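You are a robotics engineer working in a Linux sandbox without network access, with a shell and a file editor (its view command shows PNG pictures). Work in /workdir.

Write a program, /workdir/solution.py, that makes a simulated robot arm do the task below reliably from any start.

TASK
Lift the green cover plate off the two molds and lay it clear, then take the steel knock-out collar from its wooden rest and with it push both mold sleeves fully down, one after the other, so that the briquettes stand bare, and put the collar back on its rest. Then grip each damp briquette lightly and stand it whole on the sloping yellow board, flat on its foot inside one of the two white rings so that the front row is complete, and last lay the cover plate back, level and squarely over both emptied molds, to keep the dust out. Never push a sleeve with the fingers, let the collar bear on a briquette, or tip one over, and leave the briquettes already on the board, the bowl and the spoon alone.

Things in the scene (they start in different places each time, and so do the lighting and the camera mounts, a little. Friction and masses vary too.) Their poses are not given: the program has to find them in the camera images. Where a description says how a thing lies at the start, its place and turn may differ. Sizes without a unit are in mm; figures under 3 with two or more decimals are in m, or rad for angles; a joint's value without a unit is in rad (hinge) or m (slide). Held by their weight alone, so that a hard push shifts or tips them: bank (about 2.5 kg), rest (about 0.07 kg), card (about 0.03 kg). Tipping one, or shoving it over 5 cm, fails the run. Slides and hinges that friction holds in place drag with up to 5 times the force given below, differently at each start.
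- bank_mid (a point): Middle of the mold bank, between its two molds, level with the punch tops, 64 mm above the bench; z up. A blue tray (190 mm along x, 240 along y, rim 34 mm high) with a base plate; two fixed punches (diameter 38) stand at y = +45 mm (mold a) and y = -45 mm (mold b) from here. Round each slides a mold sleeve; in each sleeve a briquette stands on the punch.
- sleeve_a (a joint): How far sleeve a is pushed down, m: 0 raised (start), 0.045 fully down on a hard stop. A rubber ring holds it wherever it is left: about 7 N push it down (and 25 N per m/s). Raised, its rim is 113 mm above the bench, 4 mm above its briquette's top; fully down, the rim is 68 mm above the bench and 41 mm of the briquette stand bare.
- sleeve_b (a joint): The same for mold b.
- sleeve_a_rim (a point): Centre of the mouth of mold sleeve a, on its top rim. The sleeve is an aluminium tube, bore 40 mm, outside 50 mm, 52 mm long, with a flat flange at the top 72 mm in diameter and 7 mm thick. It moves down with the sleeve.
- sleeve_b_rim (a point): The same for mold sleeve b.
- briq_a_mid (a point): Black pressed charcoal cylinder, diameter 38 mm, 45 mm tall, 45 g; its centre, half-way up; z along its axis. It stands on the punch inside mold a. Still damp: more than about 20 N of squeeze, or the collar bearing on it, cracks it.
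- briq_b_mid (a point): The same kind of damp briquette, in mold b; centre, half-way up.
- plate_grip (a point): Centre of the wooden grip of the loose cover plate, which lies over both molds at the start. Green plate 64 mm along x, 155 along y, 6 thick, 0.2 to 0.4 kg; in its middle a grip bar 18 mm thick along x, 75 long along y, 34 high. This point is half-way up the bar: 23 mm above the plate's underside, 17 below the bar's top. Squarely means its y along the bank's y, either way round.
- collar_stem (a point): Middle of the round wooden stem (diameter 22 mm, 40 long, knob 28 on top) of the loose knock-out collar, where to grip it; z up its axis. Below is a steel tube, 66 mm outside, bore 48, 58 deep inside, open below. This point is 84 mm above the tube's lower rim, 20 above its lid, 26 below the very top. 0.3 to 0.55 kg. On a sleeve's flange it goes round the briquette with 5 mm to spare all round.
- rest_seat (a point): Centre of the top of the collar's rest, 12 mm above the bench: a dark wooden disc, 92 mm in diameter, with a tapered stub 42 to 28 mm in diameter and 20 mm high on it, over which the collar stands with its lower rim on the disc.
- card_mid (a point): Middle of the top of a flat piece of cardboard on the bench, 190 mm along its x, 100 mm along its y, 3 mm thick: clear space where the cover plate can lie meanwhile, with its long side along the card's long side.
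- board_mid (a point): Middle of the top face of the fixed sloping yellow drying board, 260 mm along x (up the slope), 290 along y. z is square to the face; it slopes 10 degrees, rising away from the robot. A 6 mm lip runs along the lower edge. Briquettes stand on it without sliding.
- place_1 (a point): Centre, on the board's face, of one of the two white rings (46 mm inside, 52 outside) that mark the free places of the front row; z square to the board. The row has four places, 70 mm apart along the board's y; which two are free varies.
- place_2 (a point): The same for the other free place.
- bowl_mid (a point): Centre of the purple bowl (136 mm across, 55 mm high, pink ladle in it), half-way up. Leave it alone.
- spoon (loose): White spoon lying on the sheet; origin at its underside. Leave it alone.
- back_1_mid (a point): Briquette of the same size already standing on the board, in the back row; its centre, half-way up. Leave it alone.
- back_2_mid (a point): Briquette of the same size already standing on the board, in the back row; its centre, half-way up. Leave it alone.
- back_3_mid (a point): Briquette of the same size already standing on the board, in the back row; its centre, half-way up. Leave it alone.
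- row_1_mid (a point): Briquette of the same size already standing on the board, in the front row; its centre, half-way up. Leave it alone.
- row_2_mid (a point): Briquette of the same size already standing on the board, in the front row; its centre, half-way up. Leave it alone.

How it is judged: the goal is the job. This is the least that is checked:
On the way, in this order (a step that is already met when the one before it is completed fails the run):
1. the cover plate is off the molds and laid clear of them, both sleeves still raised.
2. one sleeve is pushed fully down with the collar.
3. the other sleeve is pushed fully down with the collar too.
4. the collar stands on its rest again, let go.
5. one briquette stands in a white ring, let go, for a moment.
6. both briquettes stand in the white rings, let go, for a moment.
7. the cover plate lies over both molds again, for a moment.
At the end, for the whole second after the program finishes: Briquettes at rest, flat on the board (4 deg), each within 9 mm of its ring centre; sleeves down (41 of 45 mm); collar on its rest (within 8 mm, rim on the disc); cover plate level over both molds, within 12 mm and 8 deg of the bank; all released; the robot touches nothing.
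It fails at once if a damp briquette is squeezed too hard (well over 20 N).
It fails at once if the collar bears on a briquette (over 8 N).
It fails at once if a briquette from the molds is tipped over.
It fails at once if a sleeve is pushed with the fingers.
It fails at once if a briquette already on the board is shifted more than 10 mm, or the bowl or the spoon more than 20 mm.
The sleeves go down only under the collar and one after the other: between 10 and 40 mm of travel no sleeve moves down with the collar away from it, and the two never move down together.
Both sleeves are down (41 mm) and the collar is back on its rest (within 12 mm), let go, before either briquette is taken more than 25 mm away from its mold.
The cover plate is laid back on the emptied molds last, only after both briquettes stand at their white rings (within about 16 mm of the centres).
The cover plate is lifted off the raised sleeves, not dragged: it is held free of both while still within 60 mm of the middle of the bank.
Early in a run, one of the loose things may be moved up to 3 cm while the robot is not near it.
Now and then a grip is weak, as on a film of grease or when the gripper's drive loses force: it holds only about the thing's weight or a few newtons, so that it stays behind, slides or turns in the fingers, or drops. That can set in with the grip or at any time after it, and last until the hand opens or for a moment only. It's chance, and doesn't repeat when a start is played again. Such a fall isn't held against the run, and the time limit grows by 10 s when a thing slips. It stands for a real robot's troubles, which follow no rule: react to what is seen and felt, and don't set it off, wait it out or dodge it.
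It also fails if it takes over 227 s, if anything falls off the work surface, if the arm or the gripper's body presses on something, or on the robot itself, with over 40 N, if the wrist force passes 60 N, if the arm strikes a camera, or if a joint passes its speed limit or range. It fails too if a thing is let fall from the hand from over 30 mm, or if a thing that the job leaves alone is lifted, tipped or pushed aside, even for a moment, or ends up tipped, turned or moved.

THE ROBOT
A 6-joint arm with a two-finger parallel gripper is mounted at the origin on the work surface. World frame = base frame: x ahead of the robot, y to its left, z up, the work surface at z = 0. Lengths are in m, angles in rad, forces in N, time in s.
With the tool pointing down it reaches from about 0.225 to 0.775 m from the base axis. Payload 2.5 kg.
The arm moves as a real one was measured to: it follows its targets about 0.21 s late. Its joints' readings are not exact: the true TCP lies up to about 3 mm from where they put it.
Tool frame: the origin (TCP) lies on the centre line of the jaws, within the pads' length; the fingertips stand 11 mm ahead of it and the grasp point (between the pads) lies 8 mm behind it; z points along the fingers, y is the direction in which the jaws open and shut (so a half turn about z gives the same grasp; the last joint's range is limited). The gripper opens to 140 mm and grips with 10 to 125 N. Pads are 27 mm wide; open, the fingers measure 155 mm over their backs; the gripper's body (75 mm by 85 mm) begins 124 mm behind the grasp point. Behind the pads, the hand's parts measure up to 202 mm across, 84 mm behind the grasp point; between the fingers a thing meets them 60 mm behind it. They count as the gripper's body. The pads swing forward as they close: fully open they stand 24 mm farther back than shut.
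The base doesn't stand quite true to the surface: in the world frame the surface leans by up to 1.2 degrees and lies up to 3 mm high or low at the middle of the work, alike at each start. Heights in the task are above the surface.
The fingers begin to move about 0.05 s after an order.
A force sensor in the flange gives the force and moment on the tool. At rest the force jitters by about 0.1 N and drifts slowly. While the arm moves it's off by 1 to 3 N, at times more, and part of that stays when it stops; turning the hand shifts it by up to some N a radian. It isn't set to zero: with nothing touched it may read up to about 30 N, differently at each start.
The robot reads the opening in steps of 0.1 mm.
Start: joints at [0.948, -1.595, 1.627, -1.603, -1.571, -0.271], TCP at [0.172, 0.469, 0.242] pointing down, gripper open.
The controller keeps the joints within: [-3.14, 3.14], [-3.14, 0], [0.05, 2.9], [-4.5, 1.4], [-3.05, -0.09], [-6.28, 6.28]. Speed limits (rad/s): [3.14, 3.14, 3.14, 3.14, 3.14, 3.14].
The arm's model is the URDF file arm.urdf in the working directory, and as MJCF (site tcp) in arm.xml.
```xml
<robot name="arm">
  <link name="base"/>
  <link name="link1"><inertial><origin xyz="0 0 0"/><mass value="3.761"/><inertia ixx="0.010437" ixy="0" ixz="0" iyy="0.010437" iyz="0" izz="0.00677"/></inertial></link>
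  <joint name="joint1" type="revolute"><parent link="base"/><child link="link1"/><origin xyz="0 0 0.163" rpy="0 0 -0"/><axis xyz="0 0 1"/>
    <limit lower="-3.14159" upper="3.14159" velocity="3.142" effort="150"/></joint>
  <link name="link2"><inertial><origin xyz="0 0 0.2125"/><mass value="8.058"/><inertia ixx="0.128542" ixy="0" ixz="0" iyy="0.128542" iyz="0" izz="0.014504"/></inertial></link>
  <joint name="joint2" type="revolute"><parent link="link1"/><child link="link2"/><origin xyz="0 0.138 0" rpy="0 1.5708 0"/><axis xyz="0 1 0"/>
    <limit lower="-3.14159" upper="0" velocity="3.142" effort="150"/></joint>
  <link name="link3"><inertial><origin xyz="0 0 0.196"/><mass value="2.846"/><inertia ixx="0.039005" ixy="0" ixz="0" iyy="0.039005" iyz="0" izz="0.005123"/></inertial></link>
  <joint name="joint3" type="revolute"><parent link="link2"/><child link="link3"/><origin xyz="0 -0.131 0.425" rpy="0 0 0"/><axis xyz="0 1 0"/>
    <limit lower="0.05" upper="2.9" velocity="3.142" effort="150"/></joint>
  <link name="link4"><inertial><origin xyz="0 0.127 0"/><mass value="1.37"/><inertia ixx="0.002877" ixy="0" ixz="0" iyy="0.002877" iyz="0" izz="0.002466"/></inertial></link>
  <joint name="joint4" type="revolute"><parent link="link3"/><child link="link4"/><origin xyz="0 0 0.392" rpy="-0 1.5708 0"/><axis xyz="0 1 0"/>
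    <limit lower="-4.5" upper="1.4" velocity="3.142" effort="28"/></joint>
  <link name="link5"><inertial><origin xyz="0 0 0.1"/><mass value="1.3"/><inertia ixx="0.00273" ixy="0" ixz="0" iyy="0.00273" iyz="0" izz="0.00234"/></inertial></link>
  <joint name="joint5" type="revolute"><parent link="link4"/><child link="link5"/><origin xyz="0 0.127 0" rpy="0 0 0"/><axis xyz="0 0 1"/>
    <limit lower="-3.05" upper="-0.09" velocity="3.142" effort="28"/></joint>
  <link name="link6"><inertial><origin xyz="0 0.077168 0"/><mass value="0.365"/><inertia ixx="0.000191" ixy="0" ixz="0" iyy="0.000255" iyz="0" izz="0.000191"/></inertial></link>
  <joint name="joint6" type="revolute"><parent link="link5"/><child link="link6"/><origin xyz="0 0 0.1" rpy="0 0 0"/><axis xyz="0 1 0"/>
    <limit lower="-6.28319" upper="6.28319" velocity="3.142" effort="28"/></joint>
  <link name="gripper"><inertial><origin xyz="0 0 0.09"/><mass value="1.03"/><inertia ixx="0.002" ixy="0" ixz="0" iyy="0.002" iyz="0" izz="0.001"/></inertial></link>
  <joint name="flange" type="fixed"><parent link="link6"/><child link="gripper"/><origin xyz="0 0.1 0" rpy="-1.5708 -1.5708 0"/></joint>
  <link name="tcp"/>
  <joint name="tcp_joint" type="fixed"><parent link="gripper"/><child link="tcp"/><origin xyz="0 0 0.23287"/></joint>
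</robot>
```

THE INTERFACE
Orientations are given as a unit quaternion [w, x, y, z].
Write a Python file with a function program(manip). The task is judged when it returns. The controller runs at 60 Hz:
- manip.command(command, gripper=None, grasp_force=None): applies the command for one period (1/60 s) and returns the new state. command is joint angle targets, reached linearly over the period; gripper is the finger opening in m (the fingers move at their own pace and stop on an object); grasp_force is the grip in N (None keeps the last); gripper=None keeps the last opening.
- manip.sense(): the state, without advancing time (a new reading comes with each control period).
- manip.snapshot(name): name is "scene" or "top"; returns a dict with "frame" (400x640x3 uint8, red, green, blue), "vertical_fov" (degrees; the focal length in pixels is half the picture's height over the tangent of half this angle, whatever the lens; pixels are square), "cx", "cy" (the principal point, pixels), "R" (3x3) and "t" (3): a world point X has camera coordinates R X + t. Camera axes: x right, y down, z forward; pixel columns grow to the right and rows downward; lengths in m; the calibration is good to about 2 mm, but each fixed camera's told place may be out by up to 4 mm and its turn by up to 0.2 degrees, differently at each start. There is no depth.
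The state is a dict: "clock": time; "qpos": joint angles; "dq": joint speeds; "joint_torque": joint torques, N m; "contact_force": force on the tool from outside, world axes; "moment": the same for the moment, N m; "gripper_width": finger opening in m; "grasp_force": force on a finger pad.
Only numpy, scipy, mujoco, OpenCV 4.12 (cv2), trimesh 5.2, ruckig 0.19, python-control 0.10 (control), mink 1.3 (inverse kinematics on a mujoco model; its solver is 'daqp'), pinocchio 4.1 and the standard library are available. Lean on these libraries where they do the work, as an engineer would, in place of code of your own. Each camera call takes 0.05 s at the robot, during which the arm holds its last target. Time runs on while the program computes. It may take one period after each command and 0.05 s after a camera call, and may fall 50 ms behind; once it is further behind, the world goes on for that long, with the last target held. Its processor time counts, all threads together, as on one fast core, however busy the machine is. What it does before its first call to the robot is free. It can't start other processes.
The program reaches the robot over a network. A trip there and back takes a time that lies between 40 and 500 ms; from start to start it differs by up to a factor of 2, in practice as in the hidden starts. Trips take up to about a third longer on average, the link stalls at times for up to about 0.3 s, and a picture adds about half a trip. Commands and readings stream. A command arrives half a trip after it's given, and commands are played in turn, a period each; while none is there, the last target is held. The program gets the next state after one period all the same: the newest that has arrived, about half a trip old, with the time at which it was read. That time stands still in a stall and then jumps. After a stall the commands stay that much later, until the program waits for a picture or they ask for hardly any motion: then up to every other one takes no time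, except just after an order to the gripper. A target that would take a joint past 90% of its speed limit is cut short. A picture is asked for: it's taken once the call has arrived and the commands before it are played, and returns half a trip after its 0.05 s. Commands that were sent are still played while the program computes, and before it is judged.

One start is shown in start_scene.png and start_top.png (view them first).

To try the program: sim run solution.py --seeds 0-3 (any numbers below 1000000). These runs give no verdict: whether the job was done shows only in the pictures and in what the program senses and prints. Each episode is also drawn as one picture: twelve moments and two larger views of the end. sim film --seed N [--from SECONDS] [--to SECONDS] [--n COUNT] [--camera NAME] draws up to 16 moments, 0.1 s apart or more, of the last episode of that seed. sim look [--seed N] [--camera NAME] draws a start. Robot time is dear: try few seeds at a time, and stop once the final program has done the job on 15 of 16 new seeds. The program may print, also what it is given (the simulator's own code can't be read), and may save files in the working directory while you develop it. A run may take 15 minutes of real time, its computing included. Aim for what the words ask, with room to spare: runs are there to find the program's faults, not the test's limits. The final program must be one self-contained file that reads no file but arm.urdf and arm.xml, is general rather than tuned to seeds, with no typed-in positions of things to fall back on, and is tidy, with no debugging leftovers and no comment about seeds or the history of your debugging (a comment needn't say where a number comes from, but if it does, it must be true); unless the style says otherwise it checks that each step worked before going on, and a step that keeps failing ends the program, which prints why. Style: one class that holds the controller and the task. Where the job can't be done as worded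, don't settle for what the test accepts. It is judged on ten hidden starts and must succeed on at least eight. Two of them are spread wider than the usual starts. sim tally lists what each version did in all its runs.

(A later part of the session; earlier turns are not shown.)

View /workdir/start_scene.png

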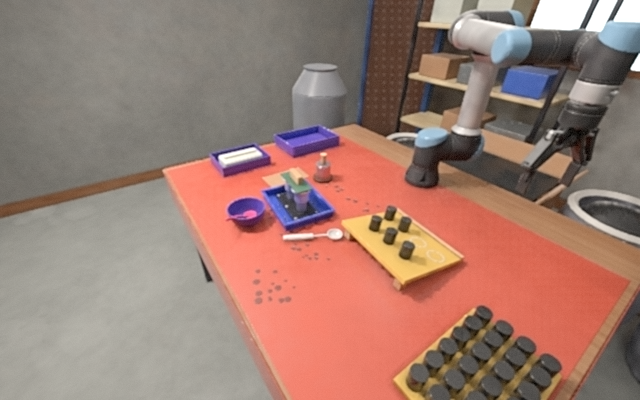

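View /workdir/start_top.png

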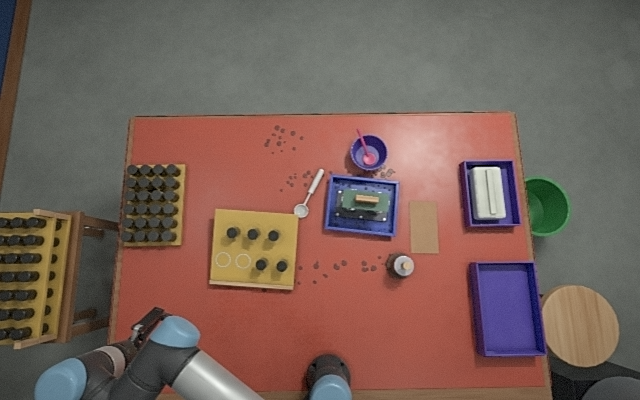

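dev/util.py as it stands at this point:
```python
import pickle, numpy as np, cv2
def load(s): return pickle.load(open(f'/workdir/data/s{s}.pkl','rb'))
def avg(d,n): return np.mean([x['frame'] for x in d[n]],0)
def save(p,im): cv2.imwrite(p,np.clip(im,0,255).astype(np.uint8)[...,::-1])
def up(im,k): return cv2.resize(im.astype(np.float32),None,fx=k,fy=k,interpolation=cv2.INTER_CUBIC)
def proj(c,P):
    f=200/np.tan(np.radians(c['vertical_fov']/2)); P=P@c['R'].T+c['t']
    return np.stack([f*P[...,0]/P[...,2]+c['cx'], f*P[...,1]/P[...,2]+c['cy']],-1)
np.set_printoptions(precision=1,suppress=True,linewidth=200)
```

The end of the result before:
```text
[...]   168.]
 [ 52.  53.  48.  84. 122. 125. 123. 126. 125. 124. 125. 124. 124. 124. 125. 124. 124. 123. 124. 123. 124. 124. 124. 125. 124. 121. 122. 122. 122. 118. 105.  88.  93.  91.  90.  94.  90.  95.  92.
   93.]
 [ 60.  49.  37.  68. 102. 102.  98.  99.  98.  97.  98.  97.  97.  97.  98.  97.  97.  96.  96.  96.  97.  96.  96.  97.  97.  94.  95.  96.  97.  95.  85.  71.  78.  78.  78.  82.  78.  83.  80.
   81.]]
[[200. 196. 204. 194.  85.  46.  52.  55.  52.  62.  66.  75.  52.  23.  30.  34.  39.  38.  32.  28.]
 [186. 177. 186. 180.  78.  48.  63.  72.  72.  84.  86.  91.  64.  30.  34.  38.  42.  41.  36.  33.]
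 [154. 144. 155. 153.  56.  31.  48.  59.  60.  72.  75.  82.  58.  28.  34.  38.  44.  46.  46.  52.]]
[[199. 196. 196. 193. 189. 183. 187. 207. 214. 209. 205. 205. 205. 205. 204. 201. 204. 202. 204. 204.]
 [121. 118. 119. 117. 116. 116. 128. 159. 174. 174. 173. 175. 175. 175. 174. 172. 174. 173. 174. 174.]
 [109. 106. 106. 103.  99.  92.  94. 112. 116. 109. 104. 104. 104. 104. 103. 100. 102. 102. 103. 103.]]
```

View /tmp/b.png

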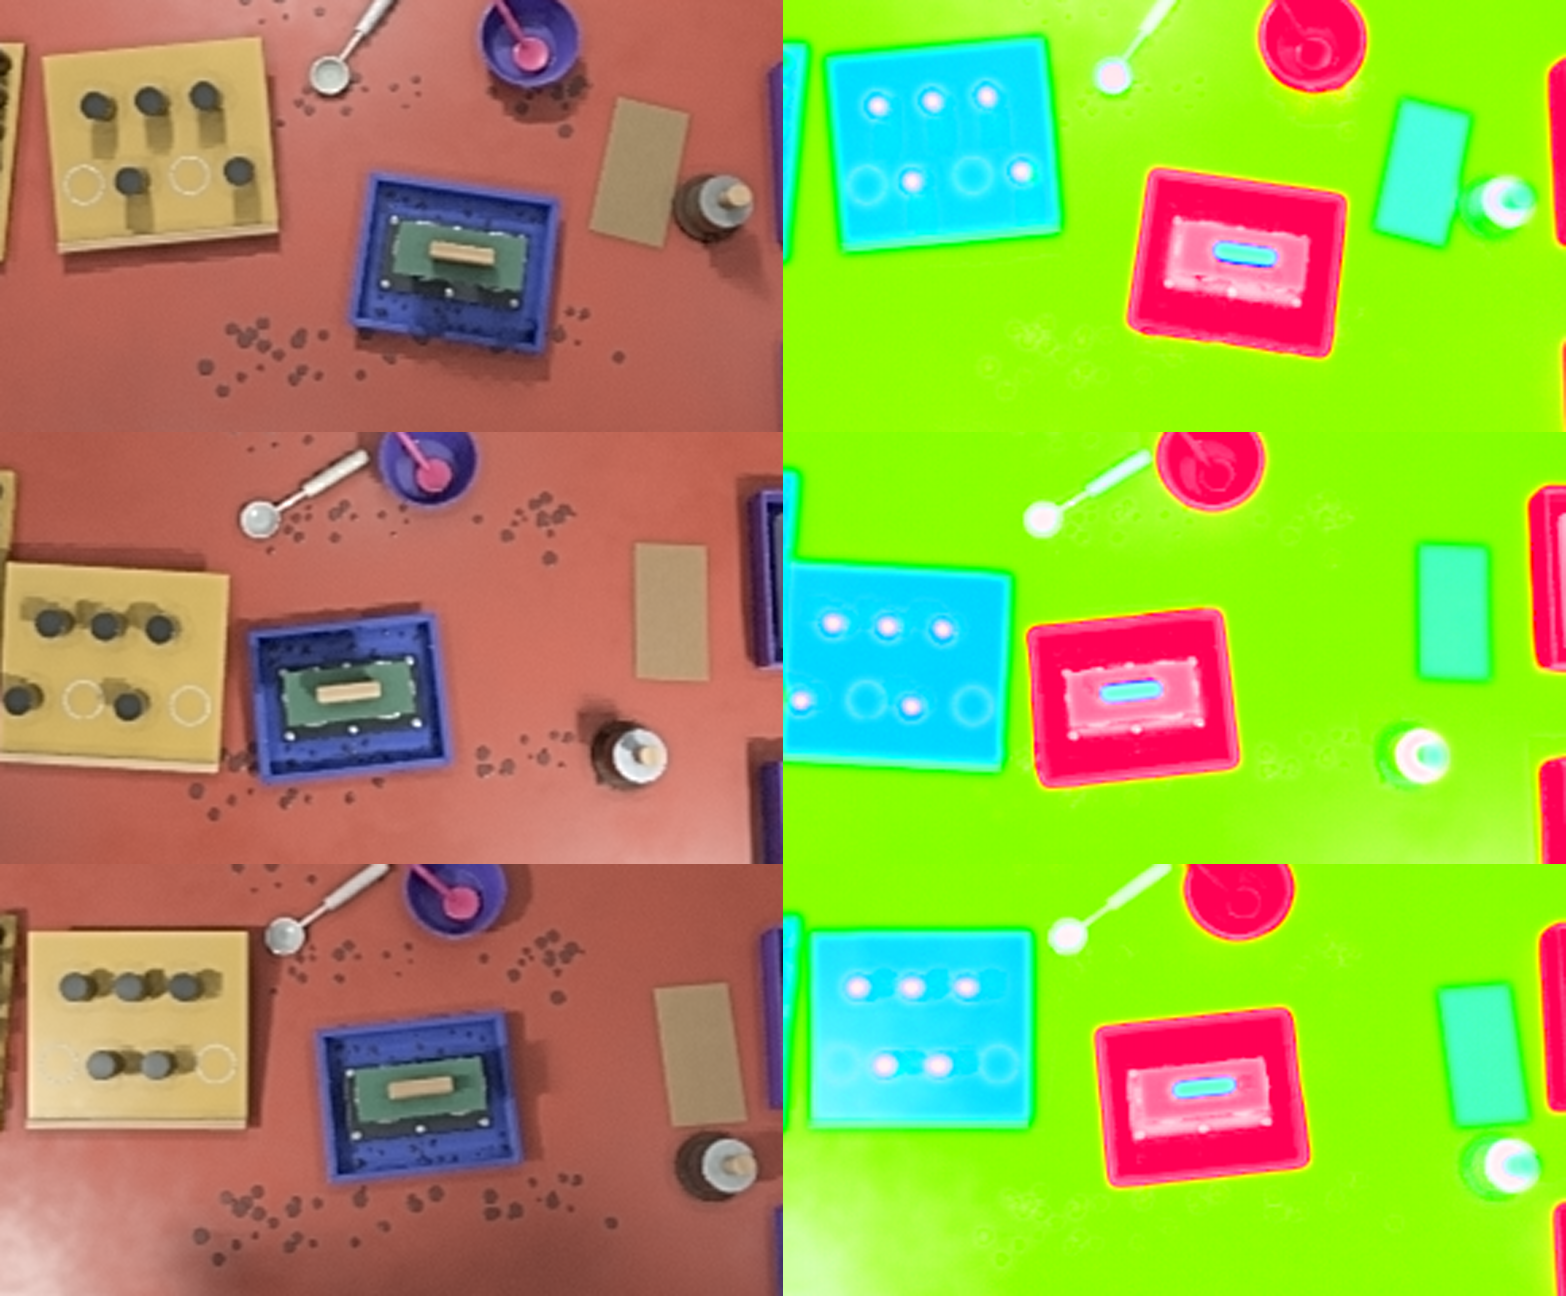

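```bash
cd /workdir/dev; cat > vis.py <<'E'
from util import *
from scipy.special import ndtr
from scipy.optimize import least_squares
from scipy.spatial.transform import Rotation as Rot
def view(d,n):
    c=d[n][0]; f=200/np.tan(np.radians(c['vertical_fov']/2))
    K=np.array([[f,0,c['cx']],[0,f,c['cy']],[0,0,1]])
    rgb=avg(d,n).astype(np.float32)/255
    return dict(P=K@np.c_[c['R'],c['t']],rgb=rgb,hsv=cv2.cvtColor(rgb,cv2.COLOR_RGB2HSV),ycc=cv2.GaussianBlur(cv2.cvtColor(rgb,cv2.COLOR_RGB2YCrCb),(0,0),.6))
def pr(v,X):
    h=X@v['P'][:,:3].T+v['P'][:,3]; return h[...,:2]/h[...,2:]
def box(a,b,z0,z1,x=0,y=0): return np.array([[a,b],[-a,b],[-a,-b],[a,-b]])/2+[x,y],z0,z1
def disc(d,z0,z1,x=0,y=0):
    t=np.arange(20)*np.pi/10; return .502*d*np.c_[np.cos(t),np.sin(t)]+[x,y],z0,z1
def outlines(v,solids,p,R):
    out=[]
    for xy,z0,z1 in solids:
        top,bot=(pr(v,np.c_[xy,np.full(len(xy),z)]@R.T+p) for z in(z1,z0))
        if z1>z0: out.append(np.vstack([top,bot]))
        out.append(top)
    return [o[cv2.convexHull(o.astype(np.float32),returnPoints=False)[:,0]] for o in out]
def layers(polys,lo,shape,sig=.65):
    L=np.zeros((len(polys)+1,)+shape); free=np.ones(shape)
    for i in range(len(polys))[::-1]:
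        q=polys[i]-lo; e=np.roll(q,-1,0)-q; n=np.c_[e[:,1],-e[:,0]]/(np.linalg.norm(e,axis=1)[:,None]+1e-12)
        (u0,v0),(u1,v1)=np.clip([q.min(0)-3,q.max(0)+4],0,shape[::-1]).astype(int)
        V,U=np.mgrid[v0:v1,u0:u1]
        c=ndtr(-(n[:,0,None,None]*U+n[:,1,None,None]*V-(n*q).sum(1)[:,None,None]).max(0)/sig)
        L[i+1,v0:v1,u0:u1]=c*free[v0:v1,u0:u1]; free[v0:v1,u0:u1]*=1-c
    L[0]=free; return L
def fit(views,solids,pose,x0,margin=3,show=None,vary=(0,),wc=1.5,rounds=2):
    x=np.array(x0,float)
    for _ in range(rounds):
        wins=[]
        for v in views:
            polys=outlines(v,solids,*pose(x)); a=np.vstack(polys)
            lo=np.maximum(a.min(0)-margin-5,0).astype(int); hi=np.minimum(a.max(0)+margin+6,[640,400]).astype(int)
            im=v['ycc'][lo[1]:hi[1],lo[0]:hi[0]]; shape=im.shape[:2]
            m=layers(polys,lo,shape)[0]<.5
            m=cv2.distanceTransform((~m).astype(np.uint8),cv2.DIST_L2,5)<=margin
            V,U=np.nonzero(m); ang=np.arctan2((V-V.mean())/V.std(),(U-U.mean())/U.std())
            S=np.exp(8*np.cos(ang[:,None]-np.arange(10)*np.pi/5)); S/=S.sum(1,keepdims=True)
            wins.append((v,lo,shape,m,S,im[m].astype(float)))
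        def res(x):
            out=[]
            for v,lo,shape,m,S,obs in wins:
                L=layers(outlines(v,solids,*pose(x)),lo,shape)
                for ch,w,LL in (([0],1,L),([1,2],wc,np.array([cv2.GaussianBlur(l,(0,0),1.3) for l in L]))):
                    A=LL[:,m].T; A=np.hstack([A]+[A[:,[k]]*S for k in vary])
                    o=obs[:,ch]-obs[:,ch].mean(0)
                    out.append(w*(A@np.linalg.solve(A.T@A+1e-2*np.eye(A.shape[1]),A.T@o)-o).ravel())
            return np.concatenate(out)
        r=least_squares(res,x,loss='soft_l1',f_scale=.03,x_scale='jac',max_nfev=12,ftol=1e-3,xtol=None); x=r.x
    if show is not None:
        for v,lo,shape,m,S,obs in wins:
            k=400/max(shape); im=np.zeros((410,410,3),np.uint8); c=np.clip(up(v['rgb'][lo[1]:lo[1]+shape[0],lo[0]:lo[0]+shape[1]]*255,k),0,255).astype(np.uint8); im[:c.shape[0],:c.shape[1]]=c
            for o in outlines(v,solids,*pose(x)): cv2.polylines(im,[(((o-lo+.5)*k-.5)*16).astype(np.int32)],True,(0,255,255),1,cv2.LINE_AA,4)
            show.append(im)
    return x,np.sqrt(np.mean(r.fun**2))
def flat(z): return lambda x:(np.array([x[0],x[1],z]),Rot.from_euler('z',x[2] if len(x)>2 else 0).as_matrix())
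RES=.003
GX,GY=np.meshgrid(np.arange(.1,.93,RES),np.arange(-.7,.7,RES),indexing='ij')
def ortho(v,im,z):
    uv=pr(v,np.stack([GX,GY,0*GX+z],-1)).astype(np.float32); return cv2.remap(im.astype(np.float32),uv,None,cv2.INTER_LINEAR)
def hue(v,lo,hi,s):
    h=v['hsv']; return (h[...,0]>lo)&(h[...,0]<hi)&(h[...,1]>s)
def search(v,mask,z,a,b,yaws,border=.012):
    o=ortho(v,mask,z); n=int(np.hypot(a,b)/2/RES+border/RES)+2; X,Y=np.mgrid[-n:n+1,-n:n+1]*RES; best=(-9,)
    for w in yaws:
        d=np.maximum(abs(X*np.cos(w)+Y*np.sin(w))-a/2,abs(Y*np.cos(w)-X*np.sin(w))-b/2)
        i=d<0; r=(d<border)&~i
        s=cv2.filter2D(o,-1,(i/i.sum()-.5*r/r.sum()).astype(np.float32),borderType=cv2.BORDER_CONSTANT); k=s.argmax()
        best=max(best,(s.flat[k],GX.flat[k],GY.flat[k],w))
    return np.array(best[1:]),best[0]
def mont(ims,n=4):
    ims=ims+[ims[0]*0]*(-len(ims)%n); return np.vstack([np.hstack(ims[i:i+n]) for i in range(0,len(ims),n)])
E
cat > t1.py <<'E'
from vis import *
import time
cv2.setNumThreads(1)
np.set_printoptions(precision=4)
PL=[box(.064,.155,0,.006),box(.018,.075,.006,.04)]
FL=[disc(.072,0,0,0,y) for y in(.045,-.045)]
CO=[disc(.092,0,.012),disc(.066,.012,.076),disc(.022,.076,.116),disc(.028,.116,.122)]
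s1=[];s2=[];s3=[]
Y=np.radians(np.arange(-90,90,6))
for s in range(12):
    v=view(load(s),'top'); t=time.time()
    x,sc=search(v,hue(v,90,175,.15),.119,.064,.155,Y); t1=time.time()
    p,e=fit([v],PL,flat(.113),x,show=s1,vary=(0,2)); t2=time.time()
    p2,e2=fit([v],PL[1:],flat(.113),x)
    p3,e3=fit([v],PL[:1]+[box(.03,.09,.03,.03)],flat(.113),x,vary=(0,3))
    print(s,'plate',p,round(sc,2),round(e,3),(x-p)*1e3,(p2-p)*1e3,round(t1-t,2),round(t2-t1,2))
    x,sc=search(v,hue(v,22,42,.2),.003,.19,.1,Y); p,e=fit([v],[box(.19,.1,0,0)],flat(.003),x,show=s2)
    print('   card',p,round(sc,2),round(e,3),(x-p)*1e3)
    h=v['hsv']; g=ortho(v,h[...,1]<.18,.076); w=ortho(v,hue(v,15,50,.15),.122); dk=ortho(v,h[...,2]/cv2.medianBlur((h[...,2]*255).astype(np.uint8),51)*255<.7,.012)
    X,Yy=np.mgrid[-20:21,-20:21]*RES; r=np.hypot(X,Yy)
    def ring(im,a,b): k=((r>=a)&(r<b)).astype(np.float32); return cv2.filter2D(im,-1,k/k.sum())
    S=ring(g,.018,.03)+ring(w,0,.01)-ring(g,.04,.055)-ring(w,.02,.03)+.5*ring(dk,.036,.046); k=S.argmax(); x=np.array([GX.flat[k],GY.flat[k]])
    S2=S.copy(); S2[np.hypot(GX-x[0],GY-x[1])<.05]=0
    p,e=fit([v],CO,flat(0),x,show=s3); print('   collar',p,S.max().round(2),S2.max().round(2),round(e,3),(x-p)*1e3)
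save('/tmp/a.png',mont(s1));save('/tmp/b.png',mont(s3))
E
OMP_NUM_THREADS=1 python3 t1.py
```

View /tmp/a.png

View /tmp/b.png

```text
0 plate [ 0.5659 -0.165  -0.2056] 0.63 0.026 [-0.9379  5.0267 -3.8617] [0.0818 0.5427 5.7312] 0.44 0.18
   card [ 0.4912 -0.3831 -0.1695] 0.91 0.009 [ -1.1722   1.0602 -39.9736]
   collar [ 0.3088 -0.2992] 2.21 1.18 0.017 [-1.7919 -1.8148]
1 plate [ 0.5923 -0.1007  0.1997] 0.66 0.025 [-3.3433  3.698   9.7335] [-0.5142  1.4994  4.4809] 0.33 0.14
   card [ 0.5828 -0.3764  0.1723] 0.9 0.01 [ 0.2367  0.4198 37.1822]
   collar [ 0.3636 -0.3599] 2.11 1.04 0.017 [0.3572 1.8514]
2 plate [ 0.5737 -0.1862 -0.1835] 0.63 0.024 [ -5.6873  -0.769  -25.9017] [0.0609 0.4815 7.8473] 0.39 0.16
   card [ 0.5208 -0.3974 -0.1591] 0.92 0.02 [-0.7502  0.4422 54.3618]
   collar [ 0.3442 -0.3603] 2.05 1.3 0.017 [-1.2427 -0.6837]
3 plate [ 0.5609 -0.175   0.0393] 0.68 0.024 [ -4.8697   3.0392 -39.2606] [ 0.0073  1.9624 -1.9193] 0.43 0.15
   card [ 0.6031 -0.3792  0.0696] 0.91 0.013 [-2.1104  0.1873 35.1244]
   collar [ 0.4069 -0.4365] 2.03 1.16 0.018 [-0.8772  3.4722]
4 plate [ 0.4534 -0.1025 -0.1792] 0.67 0.035 [  3.5793   2.506  -30.2514] [-0.3997 -0.4251 -3.2704] 0.42 0.14
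   card [ 0.5055 -0.3344 -0.2167] 0.89 0.018 [-0.4512  0.3947  7.307 ]
   collar [ 0.3441 -0.2874] 2.12 1.0 0.038 [1.9142 1.4188]
5 plate [ 0.5856 -0.027  -0.0854] 0.69 0.027 [ -2.6227  -1.0199 -19.2966] [-0.2083  0.2439  3.5393] 0.44 0.12
   card [ 0.6615 -0.2631 -0.0864] 0.94 0.01 [ -0.5441   1.1474 -18.3508]
   collar [ 0.51   -0.2499] 2.15 1.16 0.017 [ 1.0102 -0.1088]
6 plate [ 0.5524 -0.0669 -0.0483] 0.46 0.027 [ 3.6103 -3.0625 48.324 ] [-0.3044 -0.0414 -1.8194] 0.3 0.1
   card [ 0.5414 -0.3287 -0.0015] 0.94 0.023 [-0.434   0.6892  1.5311]
   collar [ 0.3859 -0.313 ] 2.04 1.25 0.028 [ 2.0842 -0.0207]
7 plate [ 0.4639 -0.0786 -0.1136] 0.69 0.029 [-0.8769  2.6456  8.9044] [ 0.0193 -0.1699  1.9127] 0.28 0.09
   card [ 0.5961 -0.3319 -0.23  ] 0.92 0.009 [-1.1064 -2.1207 20.5489]
   collar [ 0.5458 -0.4184] 2.0 1.0 0.027 [-1.78    3.4237]
8 plate [0.4449 0.0417 0.1222] 0.69 0.038 [  0.0808  -0.7108 -17.4449] [-0.2199  0.2647 -0.1868] 0.28 0.07
   card [ 0.5766 -0.4005 -0.0239] 0.93 0.006 [ 0.3762  0.5068 23.8821]
   collar [ 0.3777 -0.3291] 2.19 1.13 0.049 [1.3412 1.1066]
9 plate [ 0.5067 -0.0355  0.1267] 0.72 0.025 [ -1.6705   1.5404 -22.0132] [-0.165   0.764  10.8649] 0.27 0.08
   card [ 0.5756 -0.4192  0.0913] 0.93 0.006 [-1.5751 -1.8416 13.4493]
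   collar [ 0.4236 -0.4241] 2.11 1.07 0.015 [0.3754 0.1459]
10 plate [ 0.6424 -0.113  -0.1571] 0.55 0.027 [ -2.3767   0.9983 -52.3852] [-0.1892  0.2603  9.0576] 0.28 0.09
   card [ 0.6184 -0.3176 -0.0131] 0.91 0.01 [ 0.5586 -1.3693 13.0573]
   collar [ 0.4438 -0.3274] 2.11 0.91 0.016 [ 1.2075 -0.5627]
11 plate [ 0.403  -0.1872 -0.2108] 0.68 0.036 [3.0327 3.2356 1.3638] [-0.1117  0.2646  0.5522] 0.32 0.1
   card [ 0.5934 -0.4065  0.1798] 0.93 0.006 [ 1.5518  0.5373 29.6554]
   collar [ 0.3586 -0.4087] 2.08 0.97 0.043 [2.4459 2.7179]
```

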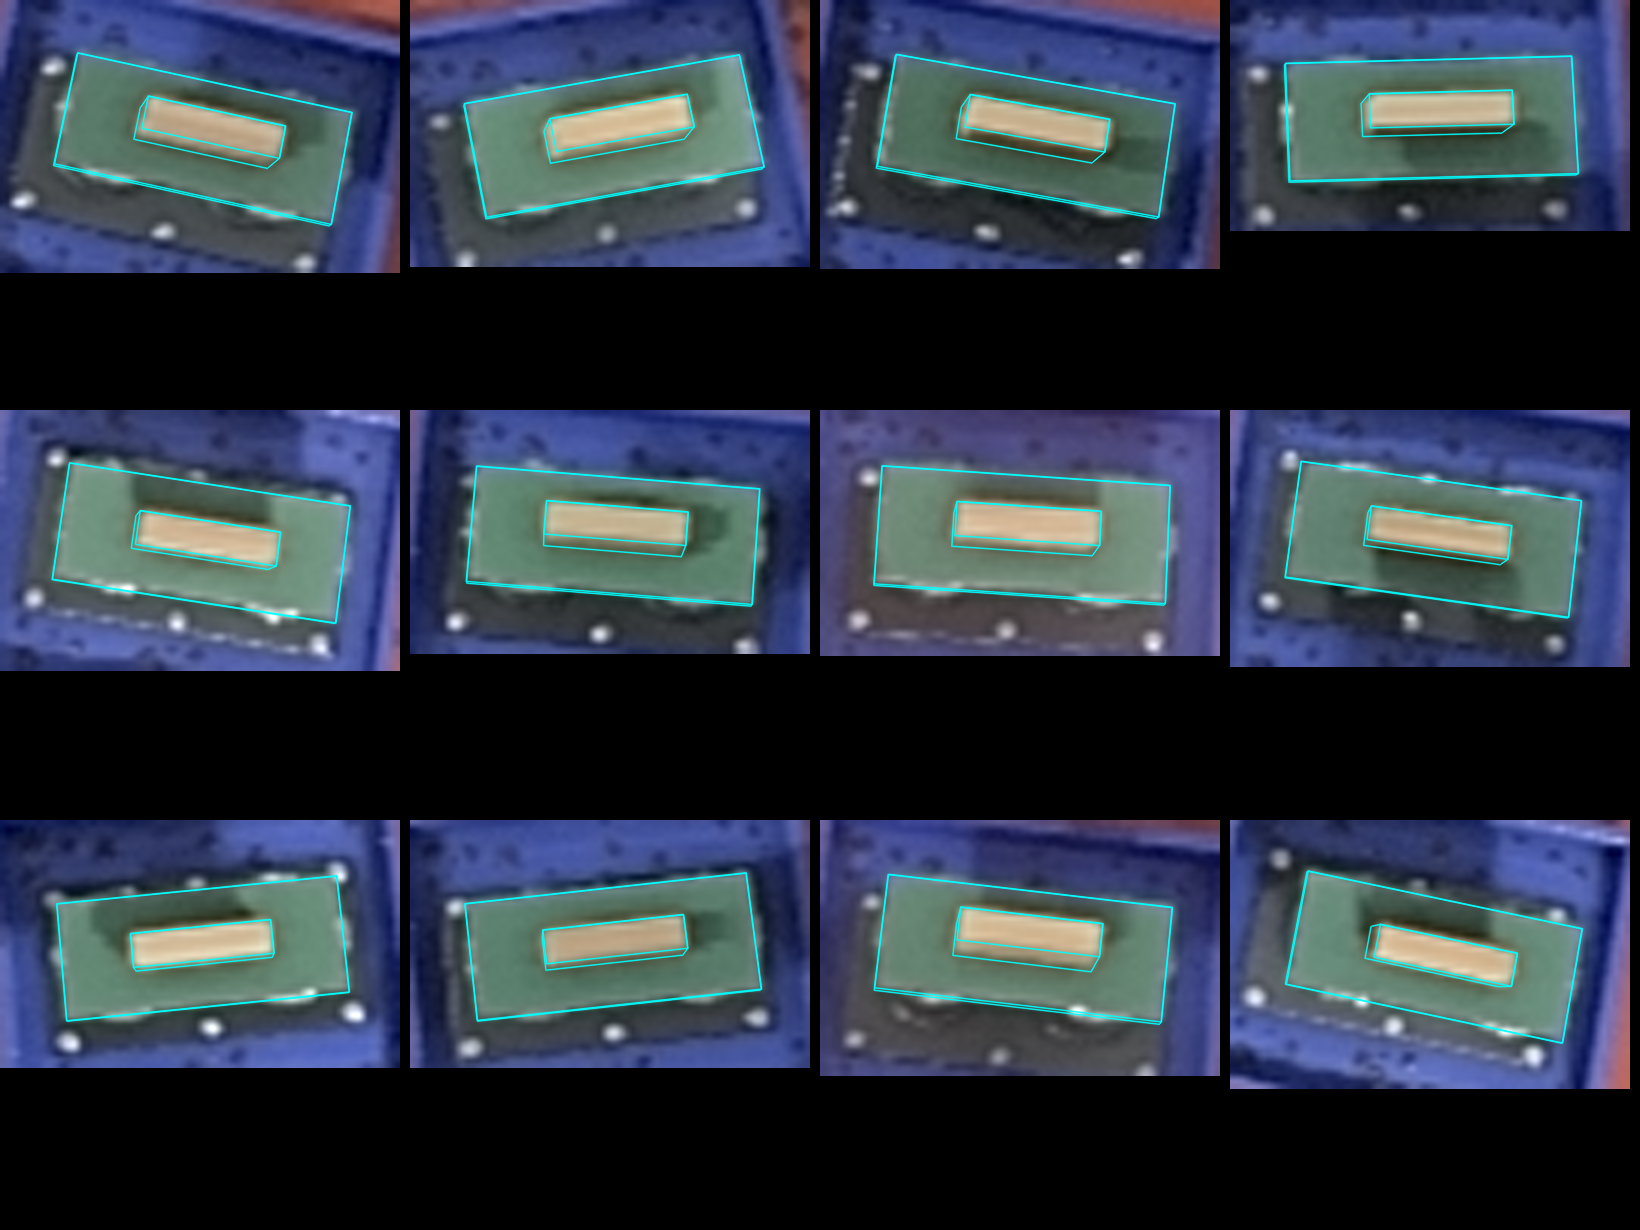

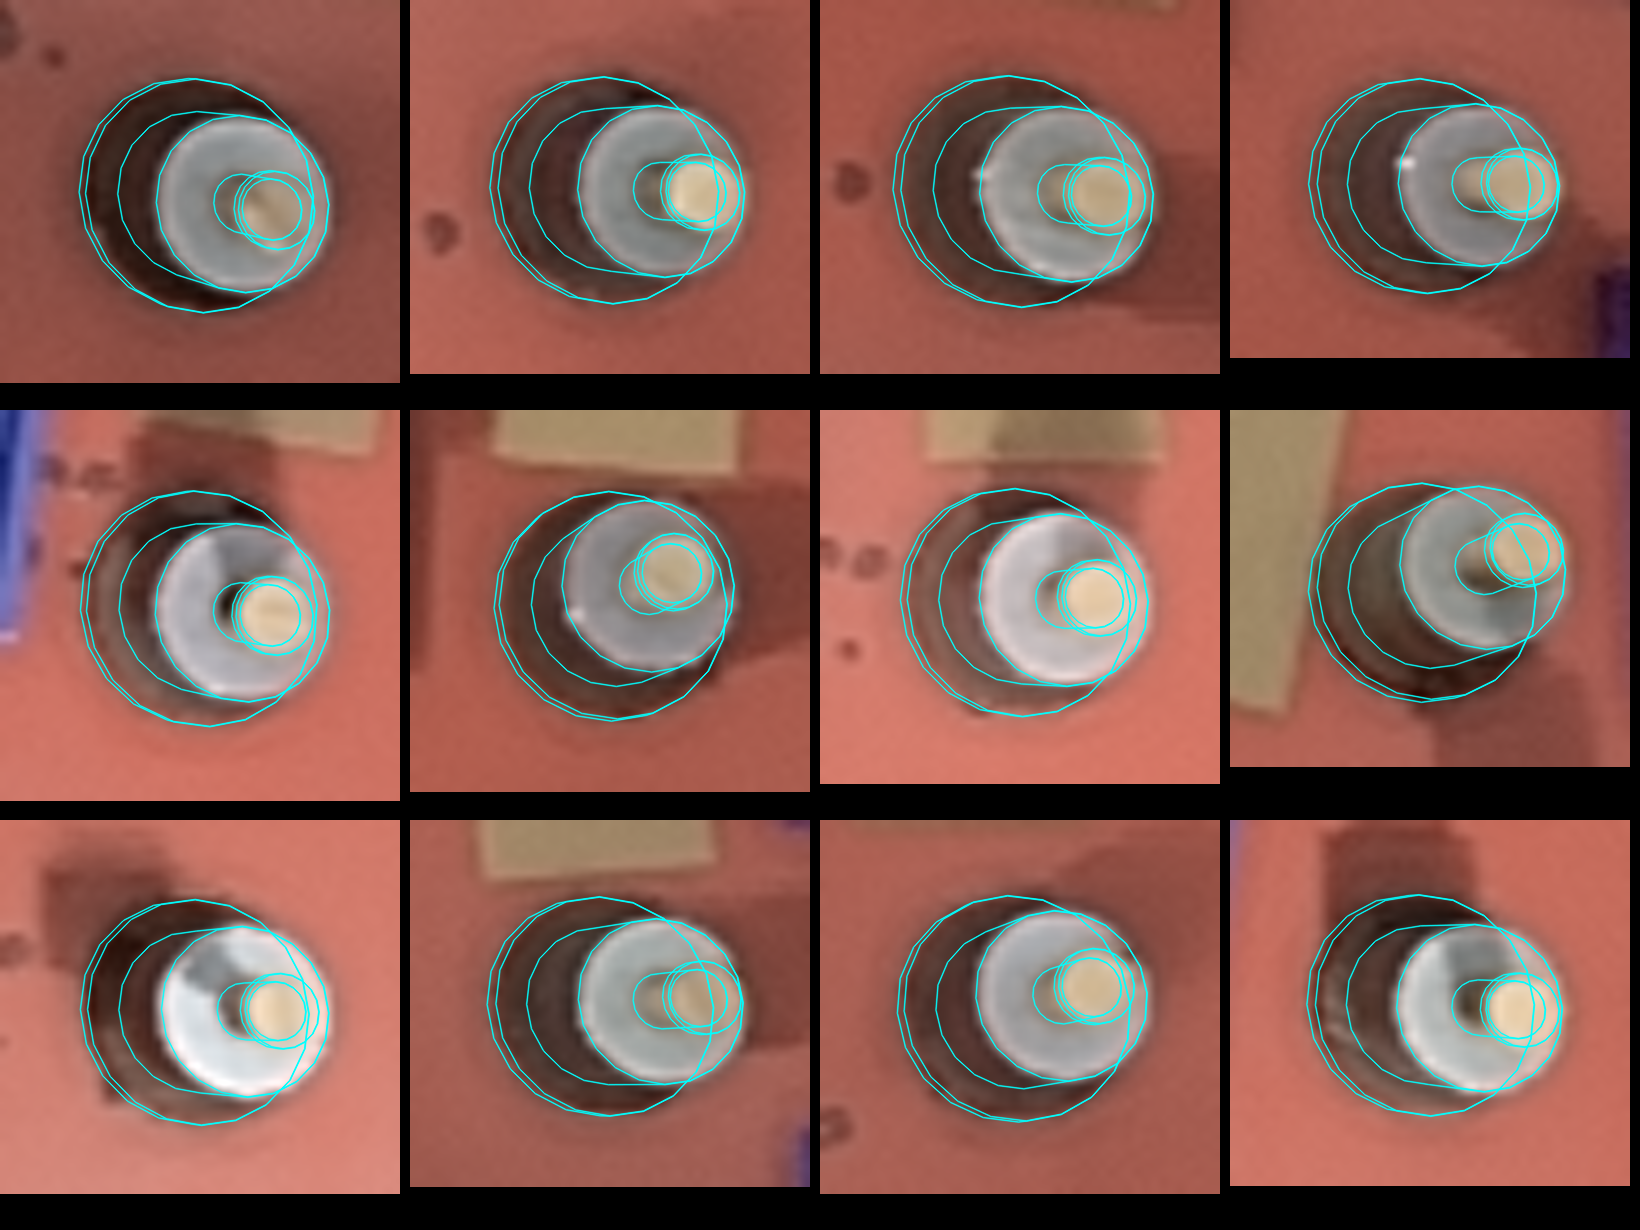

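```bash
cd /workdir/dev; cat > t2.py <<'E'
from vis import *
import time
cv2.setNumThreads(1)
np.set_printoptions(precision=4)
def bp(x): return np.array(x[:3]),Rot.from_euler('ZY',[x[3],-np.radians(10)]).as_matrix()
s1=[]
for s in range(12):
    d=load(s); v=view(d,'top'); w=view(d,'scene'); t=time.time()
    x,sc=search(v,hue(v,36,60,.15),.045,.256,.29,np.radians(np.arange(-40,41,3)))
    B=[box(.26,.29,-.008,0),box(.008,.29,0,.006,x=-.126)]
    p,e=fit([v,w],B,bp,[x[0],x[1],.045,x[2]],show=s1,vary=(0,2),margin=5,rounds=3)
    p1,e=fit([v],B,bp,p,vary=(0,2))
    print(s,sc.round(2),p,(p1-p)*1e3,time.time()-t)
    P,R=bp(p)
    # briquettes
    out=[]
    for bx,by in [(-.06,y) for y in(-.105,-.035,.035,.105)]+[(.055,y) for y in(-.07,0,.07)]:
        uv=pr(v,P+R@[bx,by,.03]).astype(int); dark=v['hsv'][uv[1],uv[0],1]<.25
        f=lambda x:(P+R@[x[0],x[1],0],R)
        if dark: q,e=fit([v],[disc(.038,0,.045)],f,[bx,by])
        else: q,e=fit([v],[disc(.052,0,0),disc(.046,0,0)],f,[bx,by])
        out.append(('B' if dark else 'o')+'(%.1f %.1f)'%tuple(q*1e3))
    print('  ',*out)
save('/tmp/a.png',mont(s1[:12]))
E
OMP_NUM_THREADS=1 python3 t2.py
```

View /tmp/a.png

```text
0 0.9 [0.455  0.2387 0.0456 0.1316] [  0.5276   2.3612 -16.7982   0.95  ] 1.675811529159546
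   o(-47.0 -106.5) B(-45.5 -37.3) o(-46.5 34.8) B(-45.8 102.0) B(54.3 -72.7) B(54.3 -2.6) B(53.7 68.4)
1 0.9 [ 0.487   0.2844  0.0418 -0.0638] [  0.2358   4.2003 -15.2369   2.2414] 1.7566044330596924
   o(-64.8 -100.5) B(-44.3 -35.7) o(-67.6 49.5) B(-45.2 103.8) B(54.2 -70.4) B(53.6 -0.8) B(54.0 68.7)
2 0.9 [0.5264 0.3473 0.0469 0.0518] [  0.8948   1.4976 -11.3454   1.1737] 1.39634370803833
   B(-47.4 -108.9) B(-47.2 -39.3) o(-46.3 33.4) o(-46.5 103.2) B(51.9 -73.3) B(52.1 -3.9) B(51.6 65.7)
3 0.92 [0.5357 0.2703 0.0417 0.0736] [  0.2479   2.2712 -13.3914   1.0261] 1.27469801902771
   B(-46.6 -107.3) o(-46.1 -35.0) B(-47.6 32.6) o(-46.5 105.4) B(52.7 -71.8) B(52.2 -1.7) B(51.9 68.2)
4 0.88 [0.4419 0.3348 0.0417 0.1265] [ -0.0566   4.4622 -15.0113   0.3426] 1.3258261680603027
   o(-50.1 -99.9) o(-46.1 -35.0) o(-46.2 35.0) B(-43.9 103.3) B(54.7 -71.0) B(55.1 -1.5) B(55.5 68.4)
5 0.9 [0.562  0.3085 0.0459 0.1092] [  1.4915   3.5982 -17.3729   0.0718] 1.456188678741455
   o(-46.3 -104.6) B(-46.9 -37.0) B(-46.6 32.0) o(-48.5 104.0) B(53.0 -72.7) B(53.5 0.3) B(53.6 66.5)
6 0.9 [0.5471 0.3033 0.0442 0.1041] [  0.7775   3.0207 -11.2021   2.5036] 1.4396345615386963
   o(-62.5 -101.0) o(-45.3 -29.5) o(-45.1 42.4) o(-59.9 105.3) B(54.4 -70.6) B(54.5 -1.1) B(54.5 68.8)
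7 0.92 [0.6077 0.314  0.0472 0.1168] [  3.8557   2.1199 -22.5454   3.8645] 1.5854973793029785
   B(-47.9 -109.2) o(-45.7 -38.2) B(-48.6 29.7) o(-46.1 101.3) B(50.8 -73.6) B(50.7 -4.1) B(50.7 65.0)
8 0.86 [ 0.4792  0.355   0.041  -0.0318] [ 0.3023  2.612  -8.9763  0.4206] 1.4396884441375732
   o(-45.9 -104.2) B(-44.5 -34.8) o(-45.8 36.2) B(-44.7 105.3) B(55.3 -69.3) B(55.3 0.2) B(55.6 70.0)
9 0.91 [0.5865 0.3361 0.0478 0.0145] [  4.8267   3.3524 -16.4237   0.1714] 1.915759801864624
   o(-43.2 -105.7) B(-43.5 -35.3) B(-45.0 47.5) o(-65.1 116.9) B(56.8 -73.9) B(57.0 -2.6) B(56.9 66.0)
10 0.93 [0.6429 0.3085 0.0413 0.0288] [ 2.2165  1.9038 -9.6244  1.9144] 1.8893866539001465
   o(-45.7 -105.0) o(-44.5 -31.1) o(-45.9 35.0) o(-43.5 112.5) B(54.7 -72.6) B(55.1 -2.8) B(55.0 67.8)
11 0.93 [0.6152 0.3293 0.041  0.0886] [ 0.7408  3.1079 -8.4357 -1.666 ] 1.81142258644104
   o(-44.0 -97.9) o(-46.6 -33.9) B(-45.7 35.2) o(-46.3 106.3) B(54.2 -69.7) B(54.5 0.5) B(54.8 69.8)
```

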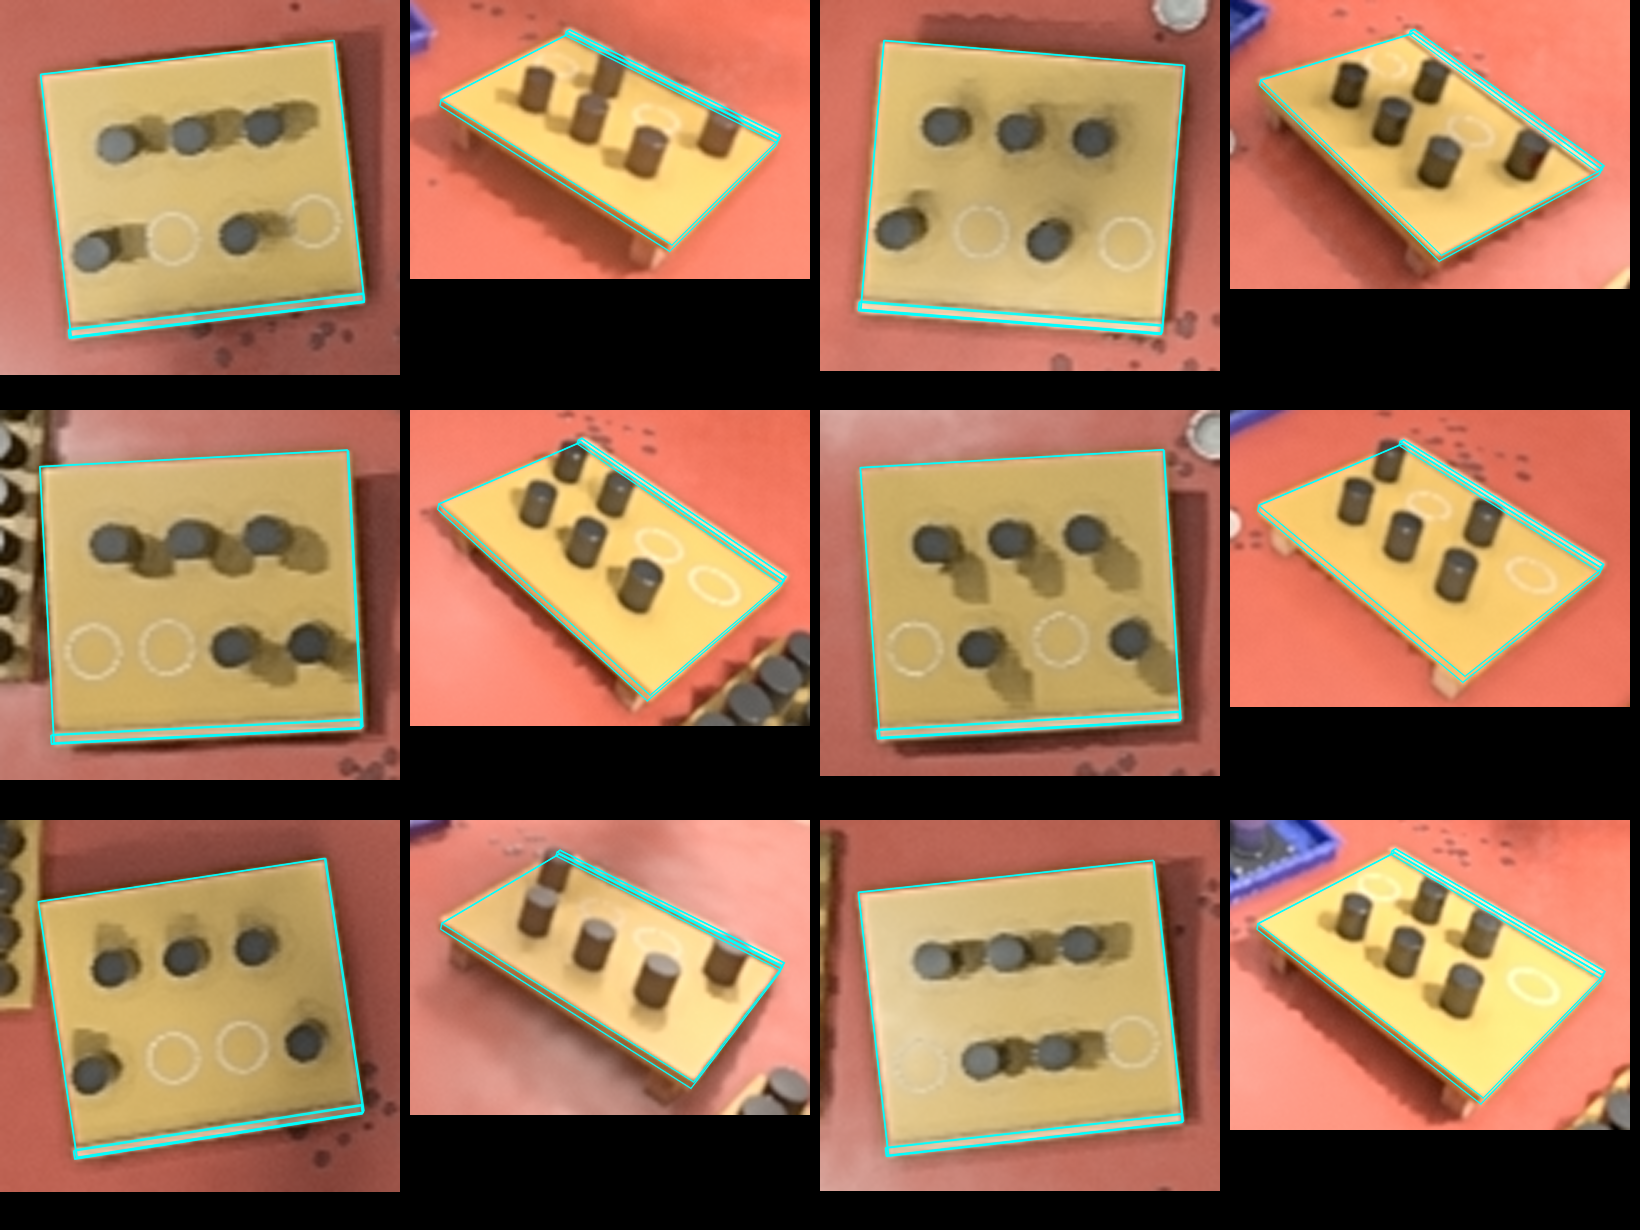

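```bash
cd /workdir; cat > dev/probe.py <<'E'
import pickle, numpy as np, mujoco, mink, ruckig
from scipy.spatial.transform import Rotation as Rot
DT=1/60
class C:
    def __init__(s,m):
        s.m=m; s.model=mujoco.MjModel.from_xml_path('arm.xml'); s.cfg=mink.Configuration(s.model); s.fk=mink.Configuration(s.model)
        s.task=mink.FrameTask('tcp','site',1.,1.); s.lim=[mink.ConfigurationLimit(s.model)]
        s.s=m.sense(); s.cfg.update(s.s['qpos']); s.p,s.R=s.tcp(); s.w=.14; s.f=20; s.log=[]
    def tcp(s):
        s.fk.update(s.s['qpos']); T=s.fk.get_transform_frame_to_world('tcp','site'); return T.translation().copy(),T.rotation().as_matrix()
    def step(s):
        s.task.set_target(mink.SE3.from_rotation_and_translation(mink.SO3.from_matrix(s.R),s.p))
        for _ in range(2): s.cfg.integrate_inplace(mink.solve_ik(s.cfg,[s.task],1.,'daqp',damping=1e-8,limits=s.lim),1.)
        s.s=s.m.command(s.cfg.q,s.w,s.f)
        s.log.append(np.r_[s.s['clock'],s.p,s.tcp()[0],s.s['contact_force'],s.s['gripper_width'],s.s['grasp_force'],s.w])
    def wait(s,t):
        for _ in range(round(t/DT)): s.step()
    def move(s,p,R=None,v=.35,stop=None):
        p0,R0=s.p,s.R; R=R0 if R is None else R; rv=Rot.from_matrix(R@R0.T).as_rotvec(); L=max(np.linalg.norm(p-p0),np.linalg.norm(rv)*.22,1e-6)
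        i=ruckig.InputParameter(1); i.target_position=[L]; i.max_velocity=[v]; i.max_acceleration=[1.]; i.max_jerk=[8.]; tr=ruckig.Trajectory(1); ruckig.Ruckig(1).calculate(i,tr)
        for t in np.arange(DT,tr.duration+DT,DT):
            a=tr.at_time(min(t,tr.duration))[0][0]/L; s.p=p0+a*(np.array(p)-p0); s.R=Rot.from_rotvec(a*rv).as_matrix()@R0; s.step()
            if stop and stop(): return True
def down(y): return np.array([[-np.sin(y),np.cos(y),0],[np.cos(y),np.sin(y),0],[0,0,-1]])
def program(m):
    c=C(m); print(c.p,c.R); c.w=0; R=down(0)
    if c.R[:,1]@R[:,1]<0: R=down(np.pi)
    for x,y in [(.28,.35),(.28,0),(.25,-.35),(.42,-.15),(.56,.07)]:
        c.move(np.array([x,y,.2]),R); c.move(np.array([x,y,.028])); c.wait(.6); f0=c.s['contact_force'][2]
        hit=c.move(np.array([x,y,-.005]),v=.006,stop=lambda:c.s['contact_force'][2]-f0>4); z=c.tcp()[0]; zc=c.p[2]; c.wait(.5)
        print(x,y,hit,z.round(4),zc,c.tcp()[0][2],c.s['contact_force'][2]-f0)
        c.move(np.array([x,y,.2]))
    pickle.dump(np.array(c.log),open('data/probe%d.pkl'%int(abs(c.log[0][9])*1000),'wb'))
E
sim run dev/probe.py --seeds 3,10; ls data pics; python3 -c "import matplotlib;print(matplotlib.__version__)"
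```

```text
seed 3: stopped at 14.41 s: the force at the wrist passed 60 N (14.41 s)
  peaks (forces smoothed over 0.04 s; joint_speed as a share of its limit): {'wrist_N': 61.16, 'joint_speed': 0.41}
  printed:
    [0.17227634 0.46939591 0.24218694] [[ 3.44573716e-01  9.38759263e-01 -3.19497524e-05]
     [ 9.38759263e-01 -3.44573716e-01  4.87043859e-06]
     [-6.43687556e-06 -3.16713512e-05 -9.99999999e-01]]
    0.28 0.35 True [0.28   0.35   0.0079] 0.00616431676725155 0.007662803328778223 50.38626576374204
seed 10: stopped at 14.38 s: the force at the wrist passed 60 N (14.38 s)
  peaks (forces smoothed over 0.04 s; joint_speed as a share of its limit): {'wrist_N': 60.35, 'joint_speed': 0.41}
  printed:
    [0.17228249 0.46938087 0.24216708] [[ 3.44562449e-01  9.38763398e-01 -4.74729963e-05]
     [ 9.38763396e-01 -3.44562451e-01 -5.78588819e-05]
     [-7.06732125e-05 -2.46299132e-05 -9.99999997e-01]]
    0.28 0.35 True [0.28   0.35   0.0079] 0.00616431676725155 0.007668571247636896 49.51272258790255
seed 3 drawn, picture: /workdir/pics/film_16_3.png
seed 10 drawn, picture: /workdir/pics/film_16_10.png
2 run
data:
log.txt
s0.pkl
s1.pkl
s10.pkl
s11.pkl
s2.pkl
s3.pkl
s4.pkl
s5.pkl
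s6.pkl
s7.pkl
s8.pkl
s9.pkl

pics:
film_16_10.png
film_16_3.png
3.11.2
```

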